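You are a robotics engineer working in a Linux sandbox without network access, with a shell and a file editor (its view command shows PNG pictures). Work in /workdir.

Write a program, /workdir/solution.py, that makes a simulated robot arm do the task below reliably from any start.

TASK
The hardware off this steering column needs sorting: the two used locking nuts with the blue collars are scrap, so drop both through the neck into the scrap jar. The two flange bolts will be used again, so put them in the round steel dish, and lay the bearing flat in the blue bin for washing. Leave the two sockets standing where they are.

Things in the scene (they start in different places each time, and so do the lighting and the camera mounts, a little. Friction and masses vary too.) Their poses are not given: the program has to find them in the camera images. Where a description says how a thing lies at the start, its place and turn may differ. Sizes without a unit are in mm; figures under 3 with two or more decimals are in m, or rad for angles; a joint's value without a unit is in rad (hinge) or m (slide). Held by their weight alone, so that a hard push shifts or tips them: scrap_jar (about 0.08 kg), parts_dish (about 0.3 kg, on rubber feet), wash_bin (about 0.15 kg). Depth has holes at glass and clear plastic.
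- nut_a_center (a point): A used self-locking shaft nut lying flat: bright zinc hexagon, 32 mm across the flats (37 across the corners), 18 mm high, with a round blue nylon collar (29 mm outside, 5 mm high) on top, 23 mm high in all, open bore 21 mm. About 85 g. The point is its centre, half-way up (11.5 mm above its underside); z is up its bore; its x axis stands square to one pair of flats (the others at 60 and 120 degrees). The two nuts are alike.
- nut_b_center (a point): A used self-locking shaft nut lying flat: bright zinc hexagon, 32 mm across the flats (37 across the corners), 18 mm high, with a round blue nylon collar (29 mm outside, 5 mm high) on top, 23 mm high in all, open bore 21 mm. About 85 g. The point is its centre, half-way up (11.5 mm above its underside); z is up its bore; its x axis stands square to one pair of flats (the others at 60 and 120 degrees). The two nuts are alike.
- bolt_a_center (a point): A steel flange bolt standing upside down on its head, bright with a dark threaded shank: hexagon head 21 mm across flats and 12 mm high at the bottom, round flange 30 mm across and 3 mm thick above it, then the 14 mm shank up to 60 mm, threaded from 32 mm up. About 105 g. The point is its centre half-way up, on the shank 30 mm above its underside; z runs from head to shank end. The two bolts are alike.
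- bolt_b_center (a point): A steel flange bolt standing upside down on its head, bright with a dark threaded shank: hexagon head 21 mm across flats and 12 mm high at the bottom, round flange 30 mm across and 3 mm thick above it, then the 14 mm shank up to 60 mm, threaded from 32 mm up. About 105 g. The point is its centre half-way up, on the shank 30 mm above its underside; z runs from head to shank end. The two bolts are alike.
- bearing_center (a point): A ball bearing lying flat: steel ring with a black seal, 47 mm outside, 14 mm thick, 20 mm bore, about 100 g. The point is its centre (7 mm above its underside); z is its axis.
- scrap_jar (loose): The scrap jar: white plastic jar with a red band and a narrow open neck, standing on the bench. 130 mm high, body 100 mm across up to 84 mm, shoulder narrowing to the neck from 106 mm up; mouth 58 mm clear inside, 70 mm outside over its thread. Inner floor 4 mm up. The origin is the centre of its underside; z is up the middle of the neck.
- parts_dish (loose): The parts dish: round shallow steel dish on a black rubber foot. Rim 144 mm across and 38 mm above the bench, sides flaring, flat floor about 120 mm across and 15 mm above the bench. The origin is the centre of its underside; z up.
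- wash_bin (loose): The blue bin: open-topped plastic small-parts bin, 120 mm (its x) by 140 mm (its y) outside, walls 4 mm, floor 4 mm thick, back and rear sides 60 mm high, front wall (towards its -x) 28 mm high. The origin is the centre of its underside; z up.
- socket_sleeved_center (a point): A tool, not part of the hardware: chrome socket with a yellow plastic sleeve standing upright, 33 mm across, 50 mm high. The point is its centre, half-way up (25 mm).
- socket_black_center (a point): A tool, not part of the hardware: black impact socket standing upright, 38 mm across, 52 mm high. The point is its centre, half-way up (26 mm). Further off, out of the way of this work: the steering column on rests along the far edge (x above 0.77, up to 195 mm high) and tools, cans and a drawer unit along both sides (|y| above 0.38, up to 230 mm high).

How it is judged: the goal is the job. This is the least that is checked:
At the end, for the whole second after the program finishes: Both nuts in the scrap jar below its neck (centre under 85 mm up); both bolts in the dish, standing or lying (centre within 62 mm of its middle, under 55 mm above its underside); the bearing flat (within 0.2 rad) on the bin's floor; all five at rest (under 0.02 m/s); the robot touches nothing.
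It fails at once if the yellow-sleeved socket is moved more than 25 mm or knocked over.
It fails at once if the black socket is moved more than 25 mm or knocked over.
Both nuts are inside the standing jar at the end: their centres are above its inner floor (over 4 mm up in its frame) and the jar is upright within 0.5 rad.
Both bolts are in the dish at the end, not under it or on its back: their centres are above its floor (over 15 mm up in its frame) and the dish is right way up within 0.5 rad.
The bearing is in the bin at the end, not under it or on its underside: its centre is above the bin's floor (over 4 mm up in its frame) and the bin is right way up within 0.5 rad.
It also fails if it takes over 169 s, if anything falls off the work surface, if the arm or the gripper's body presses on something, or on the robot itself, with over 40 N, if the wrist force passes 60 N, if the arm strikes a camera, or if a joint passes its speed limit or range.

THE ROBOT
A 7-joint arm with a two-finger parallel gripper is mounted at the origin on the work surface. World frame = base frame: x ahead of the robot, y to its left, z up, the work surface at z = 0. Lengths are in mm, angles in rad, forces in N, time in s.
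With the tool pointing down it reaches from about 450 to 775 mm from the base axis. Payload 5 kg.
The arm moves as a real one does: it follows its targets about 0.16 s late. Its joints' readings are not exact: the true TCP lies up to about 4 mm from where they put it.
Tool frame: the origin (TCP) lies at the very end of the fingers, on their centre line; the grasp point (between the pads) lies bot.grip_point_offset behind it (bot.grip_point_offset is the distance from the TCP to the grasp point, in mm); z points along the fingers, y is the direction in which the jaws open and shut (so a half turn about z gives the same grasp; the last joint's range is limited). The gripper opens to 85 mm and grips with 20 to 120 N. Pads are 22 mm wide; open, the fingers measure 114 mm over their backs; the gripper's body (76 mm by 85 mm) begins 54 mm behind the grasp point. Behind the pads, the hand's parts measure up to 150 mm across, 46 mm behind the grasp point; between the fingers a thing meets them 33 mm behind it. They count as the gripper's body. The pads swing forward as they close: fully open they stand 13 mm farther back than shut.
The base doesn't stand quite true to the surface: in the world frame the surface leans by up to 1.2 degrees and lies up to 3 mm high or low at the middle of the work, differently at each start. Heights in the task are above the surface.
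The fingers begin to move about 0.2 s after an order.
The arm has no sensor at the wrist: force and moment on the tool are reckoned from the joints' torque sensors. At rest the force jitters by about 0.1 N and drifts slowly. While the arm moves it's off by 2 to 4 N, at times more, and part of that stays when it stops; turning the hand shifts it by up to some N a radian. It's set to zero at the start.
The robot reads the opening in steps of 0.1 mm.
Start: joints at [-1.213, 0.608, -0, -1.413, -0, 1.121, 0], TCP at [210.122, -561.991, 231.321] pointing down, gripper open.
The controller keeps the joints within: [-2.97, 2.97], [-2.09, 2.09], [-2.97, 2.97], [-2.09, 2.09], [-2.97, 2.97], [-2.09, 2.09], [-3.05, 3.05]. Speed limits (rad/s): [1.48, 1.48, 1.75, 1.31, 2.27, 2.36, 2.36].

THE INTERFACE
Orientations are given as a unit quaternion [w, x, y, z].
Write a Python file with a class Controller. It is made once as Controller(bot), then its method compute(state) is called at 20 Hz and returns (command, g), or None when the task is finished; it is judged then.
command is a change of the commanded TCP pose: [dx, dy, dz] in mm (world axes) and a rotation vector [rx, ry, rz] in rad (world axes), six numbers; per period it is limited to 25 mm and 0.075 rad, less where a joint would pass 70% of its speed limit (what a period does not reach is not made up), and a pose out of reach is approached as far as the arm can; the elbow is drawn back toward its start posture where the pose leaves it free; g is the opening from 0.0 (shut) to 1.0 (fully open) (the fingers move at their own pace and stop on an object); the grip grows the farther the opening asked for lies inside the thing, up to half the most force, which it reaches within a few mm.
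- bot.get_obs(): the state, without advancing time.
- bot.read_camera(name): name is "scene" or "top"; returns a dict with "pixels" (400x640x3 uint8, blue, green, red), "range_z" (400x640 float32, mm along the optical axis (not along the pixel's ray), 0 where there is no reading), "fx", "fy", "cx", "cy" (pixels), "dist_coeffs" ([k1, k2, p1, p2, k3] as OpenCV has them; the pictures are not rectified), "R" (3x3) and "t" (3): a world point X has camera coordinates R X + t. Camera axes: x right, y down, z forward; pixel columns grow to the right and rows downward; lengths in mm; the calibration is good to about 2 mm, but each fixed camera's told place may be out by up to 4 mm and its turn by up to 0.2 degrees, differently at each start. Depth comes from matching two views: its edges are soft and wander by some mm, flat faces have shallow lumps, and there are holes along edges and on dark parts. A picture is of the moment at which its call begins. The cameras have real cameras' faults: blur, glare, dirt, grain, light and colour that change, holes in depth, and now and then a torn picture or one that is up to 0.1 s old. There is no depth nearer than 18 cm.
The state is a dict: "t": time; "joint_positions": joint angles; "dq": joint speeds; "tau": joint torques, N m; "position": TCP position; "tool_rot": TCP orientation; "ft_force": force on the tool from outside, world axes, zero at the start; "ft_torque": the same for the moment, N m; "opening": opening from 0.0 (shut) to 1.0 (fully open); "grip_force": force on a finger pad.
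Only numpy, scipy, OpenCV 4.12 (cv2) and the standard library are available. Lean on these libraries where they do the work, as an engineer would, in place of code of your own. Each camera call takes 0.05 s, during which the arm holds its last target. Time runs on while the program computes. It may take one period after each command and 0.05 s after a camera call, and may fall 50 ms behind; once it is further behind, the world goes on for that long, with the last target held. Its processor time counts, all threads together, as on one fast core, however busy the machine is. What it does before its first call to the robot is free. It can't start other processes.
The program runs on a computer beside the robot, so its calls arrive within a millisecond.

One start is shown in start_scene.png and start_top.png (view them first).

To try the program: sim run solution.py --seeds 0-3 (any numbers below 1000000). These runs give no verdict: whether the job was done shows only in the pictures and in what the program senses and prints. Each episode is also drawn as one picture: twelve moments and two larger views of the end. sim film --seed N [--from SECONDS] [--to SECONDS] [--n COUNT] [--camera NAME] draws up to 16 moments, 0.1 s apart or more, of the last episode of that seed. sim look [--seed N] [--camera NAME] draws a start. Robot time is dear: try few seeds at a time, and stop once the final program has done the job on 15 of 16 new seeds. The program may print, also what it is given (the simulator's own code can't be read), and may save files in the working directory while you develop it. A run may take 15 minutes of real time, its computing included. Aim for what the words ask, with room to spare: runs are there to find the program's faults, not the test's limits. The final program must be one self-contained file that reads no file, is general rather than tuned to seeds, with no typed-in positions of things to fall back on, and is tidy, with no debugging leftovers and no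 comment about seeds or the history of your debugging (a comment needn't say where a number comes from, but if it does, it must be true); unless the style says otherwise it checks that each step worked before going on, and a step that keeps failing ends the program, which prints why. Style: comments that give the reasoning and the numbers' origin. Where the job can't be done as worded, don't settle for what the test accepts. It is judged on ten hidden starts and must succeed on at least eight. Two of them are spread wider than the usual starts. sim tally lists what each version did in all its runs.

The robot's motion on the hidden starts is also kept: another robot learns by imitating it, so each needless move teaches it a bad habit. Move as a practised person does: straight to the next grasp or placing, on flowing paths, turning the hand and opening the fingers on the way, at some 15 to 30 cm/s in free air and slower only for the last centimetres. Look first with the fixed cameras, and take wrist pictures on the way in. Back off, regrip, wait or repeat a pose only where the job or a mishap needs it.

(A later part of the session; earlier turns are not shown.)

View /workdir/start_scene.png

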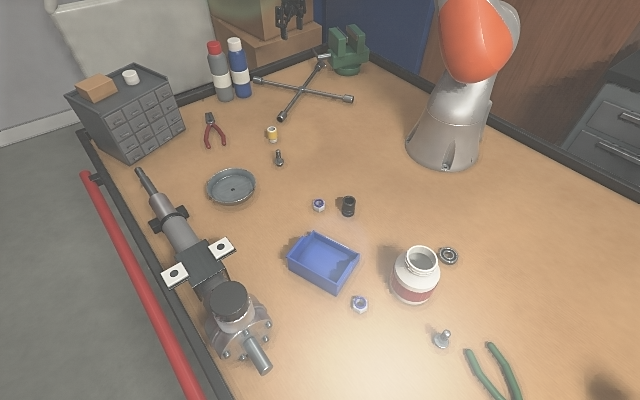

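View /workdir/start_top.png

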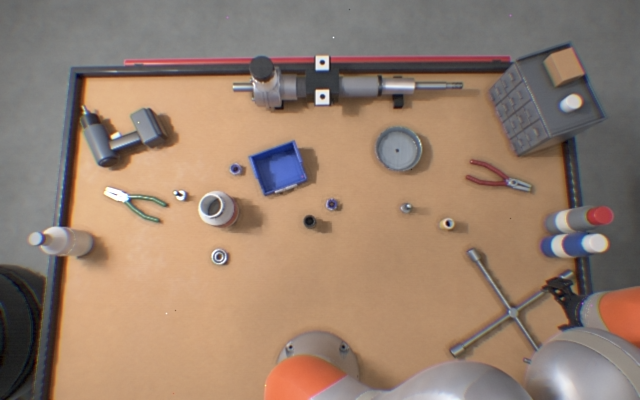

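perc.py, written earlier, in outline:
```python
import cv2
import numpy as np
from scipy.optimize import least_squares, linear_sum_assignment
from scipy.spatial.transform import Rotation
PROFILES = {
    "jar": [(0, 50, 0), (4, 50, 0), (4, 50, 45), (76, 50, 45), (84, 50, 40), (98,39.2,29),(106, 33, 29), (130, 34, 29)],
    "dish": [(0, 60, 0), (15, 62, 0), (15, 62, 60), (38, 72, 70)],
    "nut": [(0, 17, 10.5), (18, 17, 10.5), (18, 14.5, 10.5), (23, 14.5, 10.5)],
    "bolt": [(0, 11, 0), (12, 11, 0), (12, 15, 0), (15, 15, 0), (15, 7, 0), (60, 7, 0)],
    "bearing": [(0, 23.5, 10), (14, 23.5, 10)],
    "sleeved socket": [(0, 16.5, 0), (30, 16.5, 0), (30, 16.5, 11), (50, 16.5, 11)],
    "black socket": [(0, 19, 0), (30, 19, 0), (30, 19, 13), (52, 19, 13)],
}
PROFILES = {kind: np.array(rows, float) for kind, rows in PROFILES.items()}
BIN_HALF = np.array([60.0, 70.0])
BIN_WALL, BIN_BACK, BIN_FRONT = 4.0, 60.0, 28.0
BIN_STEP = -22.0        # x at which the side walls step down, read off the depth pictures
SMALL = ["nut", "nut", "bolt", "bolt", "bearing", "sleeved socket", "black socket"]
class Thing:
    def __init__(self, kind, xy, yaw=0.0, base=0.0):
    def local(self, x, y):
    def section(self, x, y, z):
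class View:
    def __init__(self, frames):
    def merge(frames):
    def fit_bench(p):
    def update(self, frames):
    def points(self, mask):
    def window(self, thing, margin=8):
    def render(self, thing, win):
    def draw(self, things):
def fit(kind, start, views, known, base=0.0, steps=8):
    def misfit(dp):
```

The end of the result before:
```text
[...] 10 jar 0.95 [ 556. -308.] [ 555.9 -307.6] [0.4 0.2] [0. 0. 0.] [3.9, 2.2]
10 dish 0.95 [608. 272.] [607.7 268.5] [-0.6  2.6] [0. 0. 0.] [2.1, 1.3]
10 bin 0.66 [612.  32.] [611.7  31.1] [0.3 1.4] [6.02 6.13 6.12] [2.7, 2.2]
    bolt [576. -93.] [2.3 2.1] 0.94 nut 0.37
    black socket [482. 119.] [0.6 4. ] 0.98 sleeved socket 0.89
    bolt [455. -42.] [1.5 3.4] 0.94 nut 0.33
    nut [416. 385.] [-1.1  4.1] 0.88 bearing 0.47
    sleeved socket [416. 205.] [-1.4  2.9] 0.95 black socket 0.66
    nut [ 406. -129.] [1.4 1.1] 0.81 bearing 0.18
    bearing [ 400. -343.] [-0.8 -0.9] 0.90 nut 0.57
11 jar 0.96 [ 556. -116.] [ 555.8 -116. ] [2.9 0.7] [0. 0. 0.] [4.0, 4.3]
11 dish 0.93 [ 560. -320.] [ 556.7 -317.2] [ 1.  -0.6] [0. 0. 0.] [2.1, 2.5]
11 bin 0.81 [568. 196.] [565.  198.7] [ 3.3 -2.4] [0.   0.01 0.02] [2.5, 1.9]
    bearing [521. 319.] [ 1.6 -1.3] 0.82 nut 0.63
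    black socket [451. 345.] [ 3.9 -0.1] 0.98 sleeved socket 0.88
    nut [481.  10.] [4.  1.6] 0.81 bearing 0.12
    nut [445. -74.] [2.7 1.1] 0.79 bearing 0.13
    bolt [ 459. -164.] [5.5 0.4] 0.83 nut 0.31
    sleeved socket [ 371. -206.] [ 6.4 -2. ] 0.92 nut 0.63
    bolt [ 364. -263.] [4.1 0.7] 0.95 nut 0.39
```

```bash
cd /workdir; cat > probe.py <<'E'
import numpy as np, pickle
from scipy.spatial.transform import Rotation as Ro
class Controller:
    def __init__(s,bot):
        s.bot=bot; s.gen=None; s.log=[]; s.shots=[]; s.g=1.
    def compute(s,st):
        s.st=st
        if s.gen is None:
            s.p=st['position'].copy(); s.R=Ro.from_quat(st['tool_rot'],scalar_first=True); s.gen=s.run()
        c=next(s.gen,None)
        s.log.append(dict(st,cmd=s.p.copy(),g=s.g))
        if c is None:
            pickle.dump((s.log,s.shots),open('data/p_%d.pkl'%int(abs(s.shots[0][1]['top'][0]['t'][0])*1e4),'wb')); return None
        return c,s.g
    def step(s,p,R):
        c=np.r_[p-s.p,(R*s.R.inv()).as_rotvec()]; s.p=p;s.R=R; return c
    def go(s,p,yaw,T):
        R=Ro.from_euler('xz',[np.pi,yaw]); p0,R0=s.p,s.R; rv=(R*R0.inv()).as_rotvec(); n=int(T*20)
        for i in range(1,n+1):
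            u=i/n;u=u*u*(3-2*u); yield s.step(p0+(np.array(p)-p0)*u,Ro.from_rotvec(rv*u)*R0)
    def wait(s,n):
        for i in range(n): yield np.zeros(6)
    def shot(s):
        s.shots.append((s.bot.get_obs(),{n:[s.bot.read_camera(n) for i in range(3)] for n in('top','scene')}))
    def touch(s):
        f0=s.st['ft_force'][2]
        while s.st['ft_force'][2]-f0<12 and s.p[2]>-25: yield s.step(s.p-[0,0,.5],s.R)
        print('touch',s.g,s.st['position'],s.p,s.st['ft_force'],f0)
    def run(s):
        s.shot()
        yield from s.go([440,-70,230],0,3); yield from s.go([440,-70,70],0,1); yield from s.wait(10); s.shot()
        for yaw,g in((.9,1),(-.7,1),(-.7,60/85),(.9,60/85),(.9,30/85),(-.7,30/85)):
            s.g=g; yield from s.go([440,-70,70],yaw,1.6 if abs(s.R.as_euler('xyz')[2]-yaw)>.1 else .5); yield from s.wait(10); s.shot()
        for g,z in((0,16),(47/85,13),(1,4)):
            s.g=g; yield from s.go([440,-70,z],-.7,1); yield from s.wait(10); yield from s.touch()
            yield from s.go([440,-70,20],-.7,.5)
E
for s in 0 2 9; do sim run probe.py --seeds $s; mv data/p_*.pkl data/probe$s.pkl; done; ls pics
```

```text
seed 0: stopped at 20.40 s: the force at the wrist passed 60 N (20.4 s)
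  peaks (forces smoothed over 0.04 s; joint_speed as a share of its limit): {'wrist_N': 61.21, 'joint_speed': 0.49}
  printed:
    touch 0 [440.0590672  -69.98512334   2.72067244] [440. -70.   1.] [-10.28893749   1.29230791  35.70454127] 0.24701482414851217
seed 0 drawn, picture: /workdir/pics/film_13_0.png
1 run
seed 2: stopped at 28.85 s: the program stopped with an error, or used up its computing time (28.85 s)
  peaks (forces smoothed over 0.04 s; joint_speed as a share of its limit): {'wrist_N': 51.87, 'joint_speed': 0.49}
  printed:
    Traceback (most recent call last):
      File "/workdir/probe.py", line 13, in compute
        pickle.dump((s.log,s.shots),open('data/p_%d.pkl'%int(abs(s.shots[0][1]['top'][0]['t'][0])*1e4),'wb')); return None
        ~~~~~~~~~~~^^^^^^^^^^^^^^^^^^^^^^^^^^^^^^^^^^^^^^^^^^^^^^^^^^^^^^^^^^^^^^^^^^^^^^^^^^^^^^^^^^^^^^^^^^
    OSError: [Errno 27] File too large
    touch 0 [440.01737396 -69.99777799  -0.8852352 ] [440.  -70.   -2.5] [-3.1494151   1.38934301 24.84793771] -0.20809115945450946
    touch 0.5529411764705883 [440.11342853 -69.97212076  -3.27547618] [440. -70.  -5.] [-3.8556792   1.19894064 29.81126273] -0.12748331894753118
    touch 1 [440.03111715 -70.00816793 -13.40779611] [440. -70. -15.] [-2.89139862  0.20436431 18.71153861] 0.03355266973250399
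seed 2 drawn, picture: /workdir/pics/film_14_2.png
1 run
seed 9: stopped at 20.54 s: the force at the wrist passed 60 N (20.54 s)
  peaks (forces smoothed over 0.04 s; joint_speed as a share of its limit): {'wrist_N': 61.94, 'joint_speed': 0.49}
  printed:
    touch 0 [440.02546316 -70.00541933   1.22741331] [440.  -70.   -0.5] [-7.80661667  2.35932788 38.08635696] -1.5441395303515557
seed 9 drawn, picture: /workdir/pics/film_15_9.png
1 run
film_13_0.png
film_14_2.png
film_15_9.png
mv: cannot stat 'data/p_*.pkl': No such file or directory
mv: cannot stat 'data/p_*.pkl': No such file or directory
```

```bash
cd /workdir; ls -la data | grep probe; rm -f data/probe*; python3 - <<'E'
s=open('probe.py').read()
s=s[:s.index("        for g,z in((0,16)")]
s=s.replace("        s.shots.append((s.bot.get_obs(),{n:[s.bot.read_camera(n) for i in range(3)] for n in('top','scene')}))",
"        pickle.dump((s.bot.get_obs(),{n:[s.bot.read_camera(n) for i in range(3)] for n in('top','scene')}),open('data/shot_%d.pkl'%len(s.shots),'wb')); s.shots.append(0)")
s=s.replace("pickle.dump((s.log,s.shots),open('data/p_%d.pkl'%int(abs(s.shots[0][1]['top'][0]['t'][0])*1e4),'wb'))","pickle.dump(s.log,open('data/shot_log.pkl','wb'))")
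open('probe.py','w').write(s)
E
for s in 0 2 9; do sim run probe.py --seeds $s; mkdir -p data/pr$s; mv data/shot_* data/pr$s; done
cat > t3.py <<'E'
from perc import *
import pickle
pan={}
ims=[]
for sd in (2,):
  V={n:View(f) for n,f in pickle.load(open(f'data/pr{sd}/shot_0.pkl','rb'))[1].items()}
  for k in range(1,8):
    st,fr=pickle.load(open(f'data/pr{sd}/shot_{k}.pkl','rb'))
    R=Rotation.from_quat(st['tool_rot'],scalar_first=True).as_matrix()
    a=np.full((640,1000,3),255,np.uint8)
    for n,col in(('top',(255,0,0)),('scene',(0,0,255))):
        v=V[n]; v.update(fr[n]); p=v.points(v.height>15); pl=(V['top'].plane+V['scene'].plane)/2; p[:,2]+=p[:,:2]@pl[:2]+pl[2]
        q=(p-st['position'])@R; q=q[(abs(q[:,:2])<100).all(1)&(q[:,2]<10)&(q[:,2]>-300)]
        for x,y,z in q:
            cv2.circle(a,(int(250+2*x),int(620+2*z)),1,col,-1);cv2.circle(a,(int(750+2*y),int(620+2*z)),1,col,-1)
    for i in range(-100,101,20):
        for c in(250,750): cv2.line(a,(c+2*i,0),(c+2*i,640),(190,190,190) if i else (0,0,0))
    for i in range(0,301,20): cv2.line(a,(0,620-2*i),(1000,620-2*i),(190,190,190) if i%100 else (0,0,0))
    cv2.putText(a,'%.0f'%(st['opening']*85),(5,30),0,1,0,2)
    a[100:300,440:560]=cv2.resize(fr['scene'][0]['pixels'][70:220,300:390],(120,200))
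    ims.append(a)
cv2.imwrite('m.png',np.vstack([np.hstack(ims[1:3]),np.hstack(ims[3:5]),np.hstack(ims[5:7])]))
cv2.imwrite('m2.png',cv2.resize(np.hstack([fr['scene'][0]['pixels'],fr['top'][0]['pixels']]),None,fx=1.5,fy=1.5))
L=pickle.load(open('data/pr2/shot_log.pkl','rb'))
for l in L[20:30]+L[55:92:2]: print(round(l['t'],2),np.round(l['cmd'],1),np.round(l['position'],1),np.round(l['ft_force'],1),np.round(l['joint_positions'],2))
for a,l in zip(L,L[1:]):
    if abs(l['g']-l['opening'])>.01: print(round(l['t'],2),round(l['g']*85),round(l['opening']*85,1),end=' | ')
E
python3 t3.py
```

View /workdir/m.png

View /workdir/m2.png

```text
-rw-r--r-- 1 agent agent 67108864 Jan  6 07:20 probe2.pkl
seed 0: ran (18.6 s)
  peaks (forces smoothed over 0.04 s; joint_speed as a share of its limit): {'wrist_N': 1.47, 'joint_speed': 0.49}
seed 0 drawn, picture: /workdir/pics/film_16_0.png
1 run
seed 2: ran (18.6 s)
  peaks (forces smoothed over 0.04 s; joint_speed as a share of its limit): {'wrist_N': 1.43, 'joint_speed': 0.49}
seed 2 drawn, picture: /workdir/pics/film_17_2.png
1 run
seed 9: ran (18.6 s)
  peaks (forces smoothed over 0.04 s; joint_speed as a share of its limit): {'wrist_N': 1.42, 'joint_speed': 0.49}
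seed 9 drawn, picture: /workdir/pics/film_18_9.png
1 run
1.3 [ 274.9 -423.4  230.9] [ 255.4 -466.1  231.1] [-0.6 -0.8  0.3] [-1.12  0.46  0.06 -1.64 -0.03  1.03 -0.07]
1.35 [ 280.2 -412.1  230.9] [ 260.1 -456.   231.1] [-0.1 -0.6  0.2] [-1.11  0.45  0.07 -1.67 -0.04  1.03 -0.07]
1.4 [ 285.6 -400.5  230.9] [ 265.  -445.6  231.1] [-0.  -0.5 -0.3] [-1.1   0.44  0.08 -1.69 -0.04  1.02 -0.08]
1.45 [ 291.  -388.8  230.9] [ 270.1 -434.9  231.1] [ 0.2 -1.1 -0.1] [-1.08  0.43  0.09 -1.71 -0.04  1.01 -0.08]
1.5 [ 296.6 -376.9  230.8] [ 275.2 -423.9  231. ] [-0.1 -0.7 -0.1] [-1.07  0.41  0.1  -1.73 -0.04  1.01 -0.09]
1.55 [ 302.2 -364.9  230.8] [ 280.5 -412.6  231. ] [-0.1 -1.  -0.6] [-1.06  0.4   0.1  -1.75 -0.05  1.   -0.09]
1.6 [ 307.9 -352.8  230.8] [ 285.9 -401.2  231. ] [0.1 0.4 0.1] [-1.04  0.39  0.11 -1.76 -0.05  0.99 -0.09]
1.65 [ 313.6 -340.6  230.7] [ 291.4 -389.5  231. ] [-0.  -0.   0.1] [-1.03  0.37  0.12 -1.78 -0.05  0.99 -0.1 ]
1.7 [ 319.3 -328.3  230.7] [ 297.  -377.7  230.9] [-1.  -0.  -0.6] [-1.01  0.36  0.13 -1.8  -0.06  0.98 -0.1 ]
1.75 [ 325.1 -316.   230.7] [ 302.6 -365.7  230.9] [ 0.2 -2.1 -1.1] [-0.99  0.35  0.14 -1.82 -0.06  0.98 -0.1 ]
3.05 [437.1 -76.3 230. ] [428.4 -95.3 230.1] [-0.6  1.1 -0.1] [-0.51  0.29  0.35 -1.92 -0.12  0.95 -0.05]
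3.15 [439.3 -71.6 230. ] [433.1 -85.2 230. ] [1.1 1.5 0.6] [-0.49  0.3   0.35 -1.91 -0.12  0.95 -0.05]
3.25 [440. -70. 230.] [436.5 -77.7 230. ] [ 0.6  1.4 -0.1] [-0.47  0.3   0.35 -1.91 -0.12  0.95 -0.05]
3.35 [440.  -70.  225.5] [438.7 -72.9 230. ] [1.5 1.5 0.1] [-0.45  0.3   0.34 -1.9  -0.12  0.95 -0.05]
3.45 [440.  -70.  213.4] [439.7 -70.9 229. ] [0.2 1.9 0.6] [-0.44  0.31  0.33 -1.9  -0.12  0.95 -0.05]
3.55 [440.  -70.  195.4] [440.  -70.3 223.2] [-0.2  1.7  1.7] [-0.43  0.31  0.32 -1.91 -0.12  0.94 -0.05]
3.65 [440.  -70.  173.7] [440.2 -70.2 211.5] [-0.5  1.6  0.5] [-0.42  0.33  0.31 -1.92 -0.13  0.91 -0.04]
3.75 [440. -70. 150.] [440.4 -70.2 194.3] [-1.5  1.7  1.9] [-0.41  0.36  0.3  -1.94 -0.14  0.86 -0.04]
3.85 [440.  -70.  126.3] [440.5 -70.2 173.4] [0.9 1.3 1.7] [-0.39  0.4   0.29 -1.95 -0.15  0.81 -0.03]
3.95 [440.  -70.  104.6] [440.5 -70.2 150.5] [-0.4  1.1  0.3] [-0.38  0.44  0.27 -1.97 -0.16  0.76 -0.02]
4.05 [440.  -70.   86.6] [440.5 -70.2 127.5] [ 0.8  0.8 -0.2] [-0.36  0.48  0.25 -1.98 -0.18  0.7  -0.  ]
4.15 [440.  -70.   74.5] [440.4 -70.2 106.4] [-0.9  0.5 -1.9] [-0.35  0.52  0.23 -1.99 -0.19  0.65  0.01]
4.25 [440. -70.  70.] [440.2 -70.1  89.2] [ 1.2  1.4 -1.3] [-0.34  0.56  0.22 -1.99 -0.2   0.61  0.02]
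4.35 [440. -70.  70.] [440.  -70.   77.5] [ 0.7  1.9 -1. ] [-0.33  0.58  0.21 -1.99 -0.21  0.59  0.02]
4.45 [440. -70.  70.] [439.9 -70.   72.3] [0.6 3.2 0.2] [-0.32  0.6   0.2  -1.99 -0.21  0.57  0.02]
4.55 [440. -70.  70.] [439.9 -70.   70.7] [-0.1  2.3  1.4] [-0.32  0.6   0.2  -1.99 -0.21  0.57  0.02]
4.65 [440. -70.  70.] [440.  -70.   70.2] [0.3 2.1 1.3] [-0.32  0.6   0.2  -1.99 -0.21  0.57  0.02]
4.75 [440. -70.  70.] [440.  -70.   70.1] [0.6 2.2 1.2] [-0.32  0.6   0.2  -1.99 -0.21  0.57  0.02]
5.15 [440. -70.  70.] [440. -70.  70.] [1.  2.1 1.3] [-0.32  0.6   0.2  -1.99 -0.21  0.57  0.02]
9.6 60 85.0 | 9.95 60 85.0 | 10.0 60 85.0 | 10.05 60 85.0 | 10.1 60 85.0 | 10.15 60 79.5 | 10.2 60 72.9 | 10.25 60 65.9 | 13.3 30 60.0 | 13.65 30 60.0 | 13.7 30 60.0 | 13.75 30 60.0 | 13.8 30 60.0 | 13.85 30 54.2 | 13.9 30 46.8 | 13.95 30 39.4 | 14.0 30 31.9 |
```

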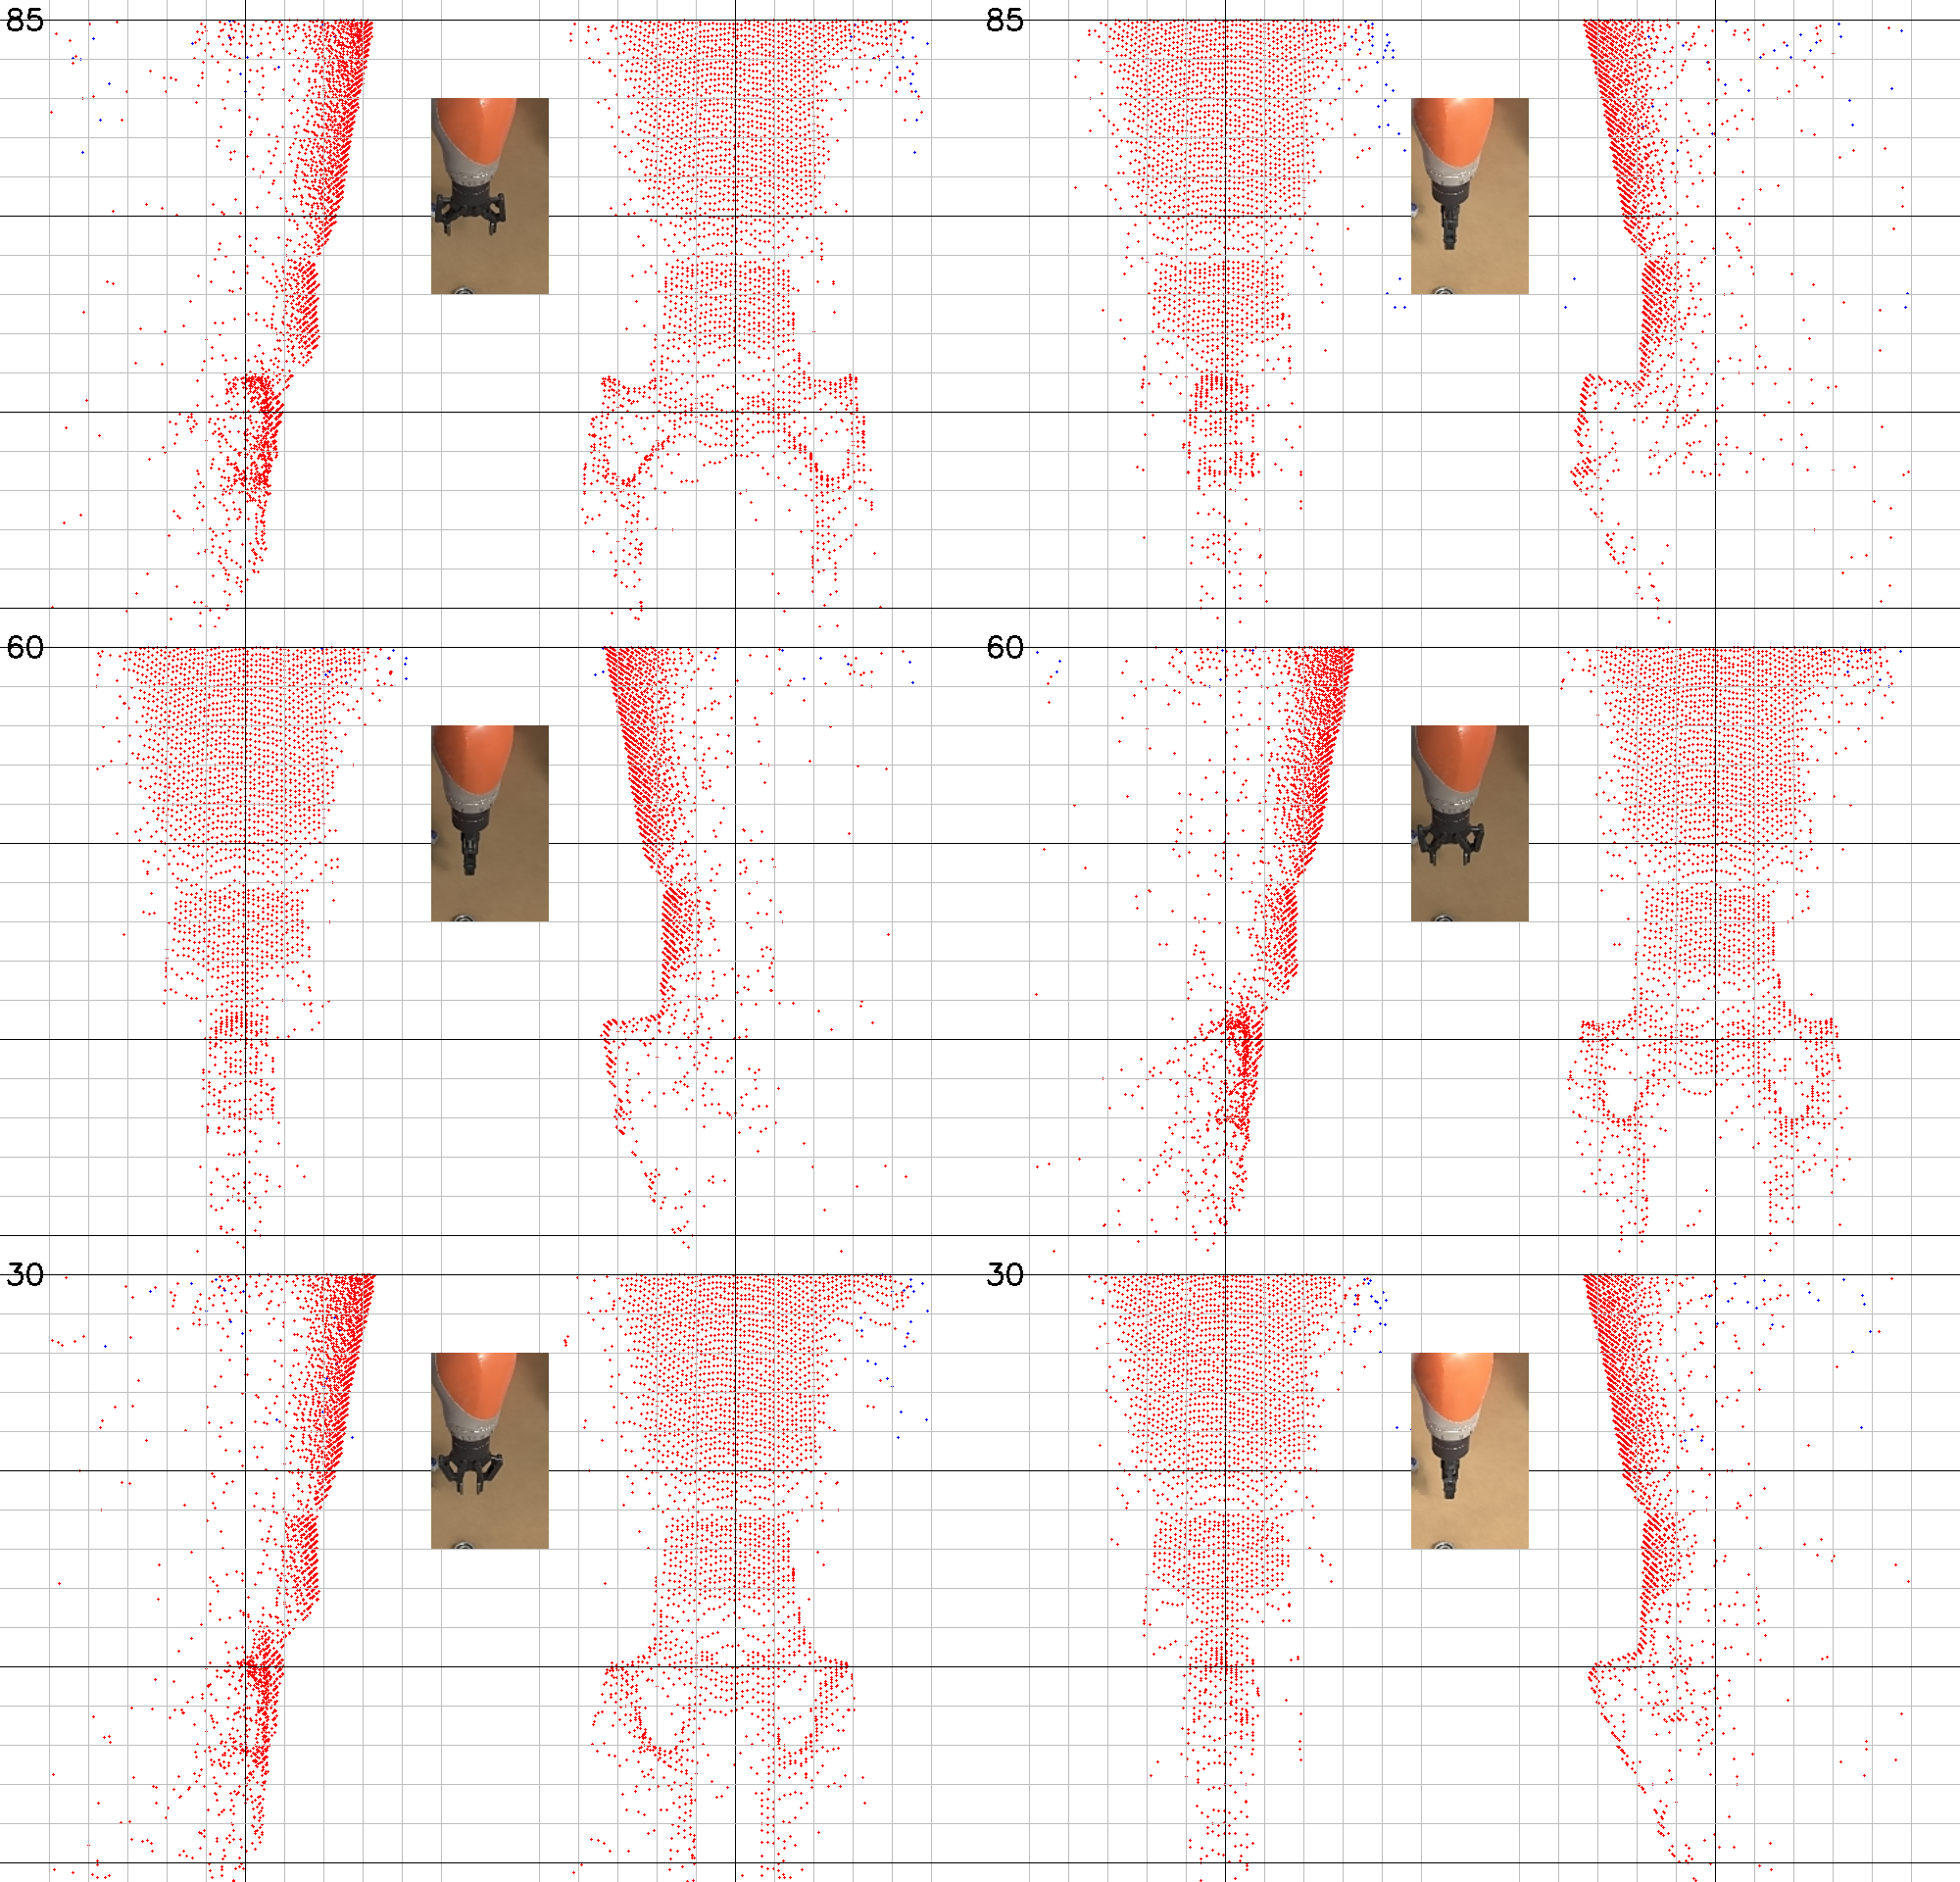

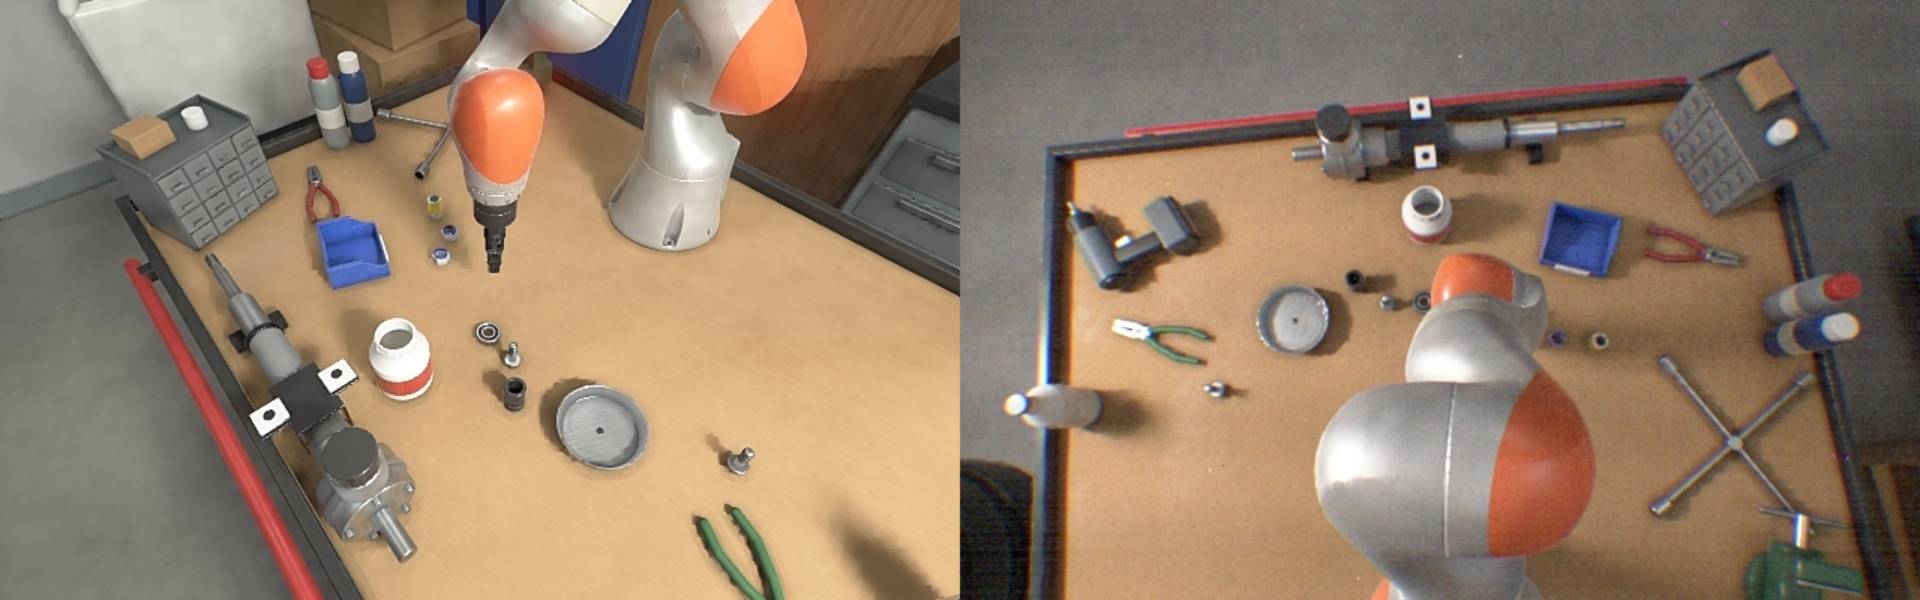

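```bash
cd /workdir; export OMP_NUM_THREADS=1 OPENBLAS_NUM_THREADS=1; cat > t4.py <<'E'
from perc import *
import pickle,perc,ex
for sd in (0,2,9):
  v=View(pickle.load(open(f'data/pr{sd}/shot_0.pkl','rb'))[1]['scene'])
  for k in range(0,8):
    st,fr=pickle.load(open(f'data/pr{sd}/shot_{k}.pkl','rb'))
    v.update(fr['scene'][:1]); p=v.points(v.height>15); p[:,2]+=p[:,:2]@v.plane[:2]
    q=p-st['position']; q=q[(q[:,2]>138)&(q[:,2]<170)&(np.hypot(q[:,0],q[:,1])<55)]
    if len(q)<30: continue
    a=least_squares(lambda c:np.hypot(*(q[:,:2]-c[:2]).T)-c[2],[0,0,37],loss='cauchy').x
    b=least_squares(lambda c:np.hypot(*(q[:,:2]-c[:2]).T)-37.5,[0,0],loss='cauchy').x
    print(sd,k,len(q),np.round(a,1),np.round(b,1))
T=pickle.load(open('T.pkl','rb')); V={s:[View(ex.load(s)[n]) for n in('top','scene')] for s in (1,2,4,7,8,10,11)}
def cost():
    out={}
    for s in V:
        for c,(v,tt) in enumerate(zip(V[s],T[s])):
            M=v.draw(tt)
            for t in tt:
                w=v.window(t); r=((M-v.height)*v.valid)[w]; out.setdefault(t.kind,[]).append(np.mean(np.sqrt(1+(r/5)**2)-1))
    return {k:round(float(np.median(x)),3) for k,x in sorted(out.items())}
for F in (0,.5,1):
  for B in(.6,.8,1.,1.2):
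    perc.FAT,perc.BLUR=F,B; print(F,B,cost())
perc.FAT,perc.BLUR=.5,.9
for d in(10,15,20,25,30,35):
  for b in (9,11,13):
    for k in('sleeved socket','black socket'): P=PROFILES[k]; P[1:3,0]=d;P[2:,2]=b
    c=cost();print(d,b,c['sleeved socket'],c['black socket'])
for x in(-10,-16,-22,-28): perc.BIN_STEP=x;print(x,cost()['bin'])
E
python3 t4.py
```

```text
0 1 274 [-3.6 -0.6 35.5] [-5.4 -2.3]
0 2 270 [-3.2 -0.1 34.9] [-5.  -2.5]
0 3 255 [-3.8 -0.7 34.8] [-5.8 -3.1]
0 4 260 [-3.   1.3 34. ] [-5.2 -2.1]
0 5 269 [-3.3  0.3 34.4] [-5.5 -2.6]
0 6 267 [-3.   0.6 34.4] [-5.1 -2.2]
0 7 254 [-4.  -0.8 35.7] [-5.3 -2.5]
2 1 264 [-1.8  1.5 35.4] [-3.2 -0.4]
2 2 271 [-3.1  1.4 36.6] [-3.7  0.5]
2 3 261 [-0.8  3.5 34.2] [-3.2  0.3]
2 4 261 [-3.6 -1.  38.7] [-2.9  0.1]
2 5 269 [-3.3  1.2 36.9] [-3.7  0.6]
2 6 261 [-2.9  1.1 37. ] [-3.3  0.7]
2 7 255 [-1.5  0.6 36.1] [-2.4 -0.8]
9 1 298 [-3.8 -1.7 38.7] [-2.8 -0.6]
9 2 288 [-4.1  0.6 37.2] [-4.3  0.3]
9 3 284 [-4.9 -1.7 38.7] [-4.  -0.6]
9 4 284 [-2.8 -0.4 36.9] [-3.3 -1. ]
9 5 270 [-2.7  1.6 35.5] [-4.3 -0.2]
9 6 286 [-4.8 -1.5 39.2] [-3.6  0.1]
9 7 279 [-4.4 -2.5 38.7] [-3.5 -1.5]
0 0.6 {'bearing': 0.071, 'bin': 0.225, 'black socket': 0.117, 'bolt': 0.103, 'dish': 0.206, 'jar': 0.327, 'nut': 0.063, 'sleeved socket': 0.156}
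0 0.8 {'bearing': 0.065, 'bin': 0.214, 'black socket': 0.11, 'bolt': 0.089, 'dish': 0.209, 'jar': 0.317, 'nut': 0.06, 'sleeved socket': 0.142}
0 1.0 {'bearing': 0.064, 'bin': 0.22, 'black socket': 0.135, 'bolt': 0.098, 'dish': 0.217, 'jar': 0.349, 'nut': 0.067, 'sleeved socket': 0.161}
0 1.2 {'bearing': 0.067, 'bin': 0.239, 'black socket': 0.182, 'bolt': 0.127, 'dish': 0.231, 'jar': 0.409, 'nut': 0.084, 'sleeved socket': 0.198}
0.5 0.6 {'bearing': 0.078, 'bin': 0.2, 'black socket': 0.141, 'bolt': 0.107, 'dish': 0.13, 'jar': 0.352, 'nut': 0.064, 'sleeved socket': 0.23}
0.5 0.8 {'bearing': 0.072, 'bin': 0.187, 'black socket': 0.126, 'bolt': 0.092, 'dish': 0.123, 'jar': 0.341, 'nut': 0.056, 'sleeved socket': 0.206}
0.5 1.0 {'bearing': 0.071, 'bin': 0.191, 'black socket': 0.146, 'bolt': 0.102, 'dish': 0.131, 'jar': 0.367, 'nut': 0.062, 'sleeved socket': 0.208}
0.5 1.2 {'bearing': 0.074, 'bin': 0.208, 'black socket': 0.191, 'bolt': 0.126, 'dish': 0.148, 'jar': 0.424, 'nut': 0.079, 'sleeved socket': 0.232}
1 0.6 {'bearing': 0.092, 'bin': 0.198, 'black socket': 0.213, 'bolt': 0.14, 'dish': 0.13, 'jar': 0.452, 'nut': 0.089, 'sleeved socket': 0.295}
1 0.8 {'bearing': 0.083, 'bin': 0.182, 'black socket': 0.189, 'bolt': 0.125, 'dish': 0.117, 'jar': 0.445, 'nut': 0.078, 'sleeved socket': 0.279}
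1 1.0 {'bearing': 0.084, 'bin': 0.183, 'black socket': 0.193, 'bolt': 0.129, 'dish': 0.122, 'jar': 0.458, 'nut': 0.078, 'sleeved socket': 0.284}
1 1.2 {'bearing': 0.086, 'bin': 0.198, 'black socket': 0.228, 'bolt': 0.155, 'dish': 0.131, 'jar': 0.494, 'nut': 0.088, 'sleeved socket': 0.294}
10 9 0.227 0.241
10 11 0.248 0.181
10 13 0.399 0.205
15 9 0.222 0.241
15 11 0.213 0.171
15 13 0.32 0.171
20 9 0.221 0.242
20 11 0.193 0.167
20 13 0.274 0.15
25 9 0.227 0.251
25 11 0.182 0.172
25 13 0.213 0.132
30 9 0.229 0.26
30 11 0.203 0.183
30 13 0.197 0.133
35 9 0.232 0.284
35 11 0.217 0.225
35 13 0.211 0.177
-10 0.205
-16 0.188
-22 0.187
-28 0.192
```

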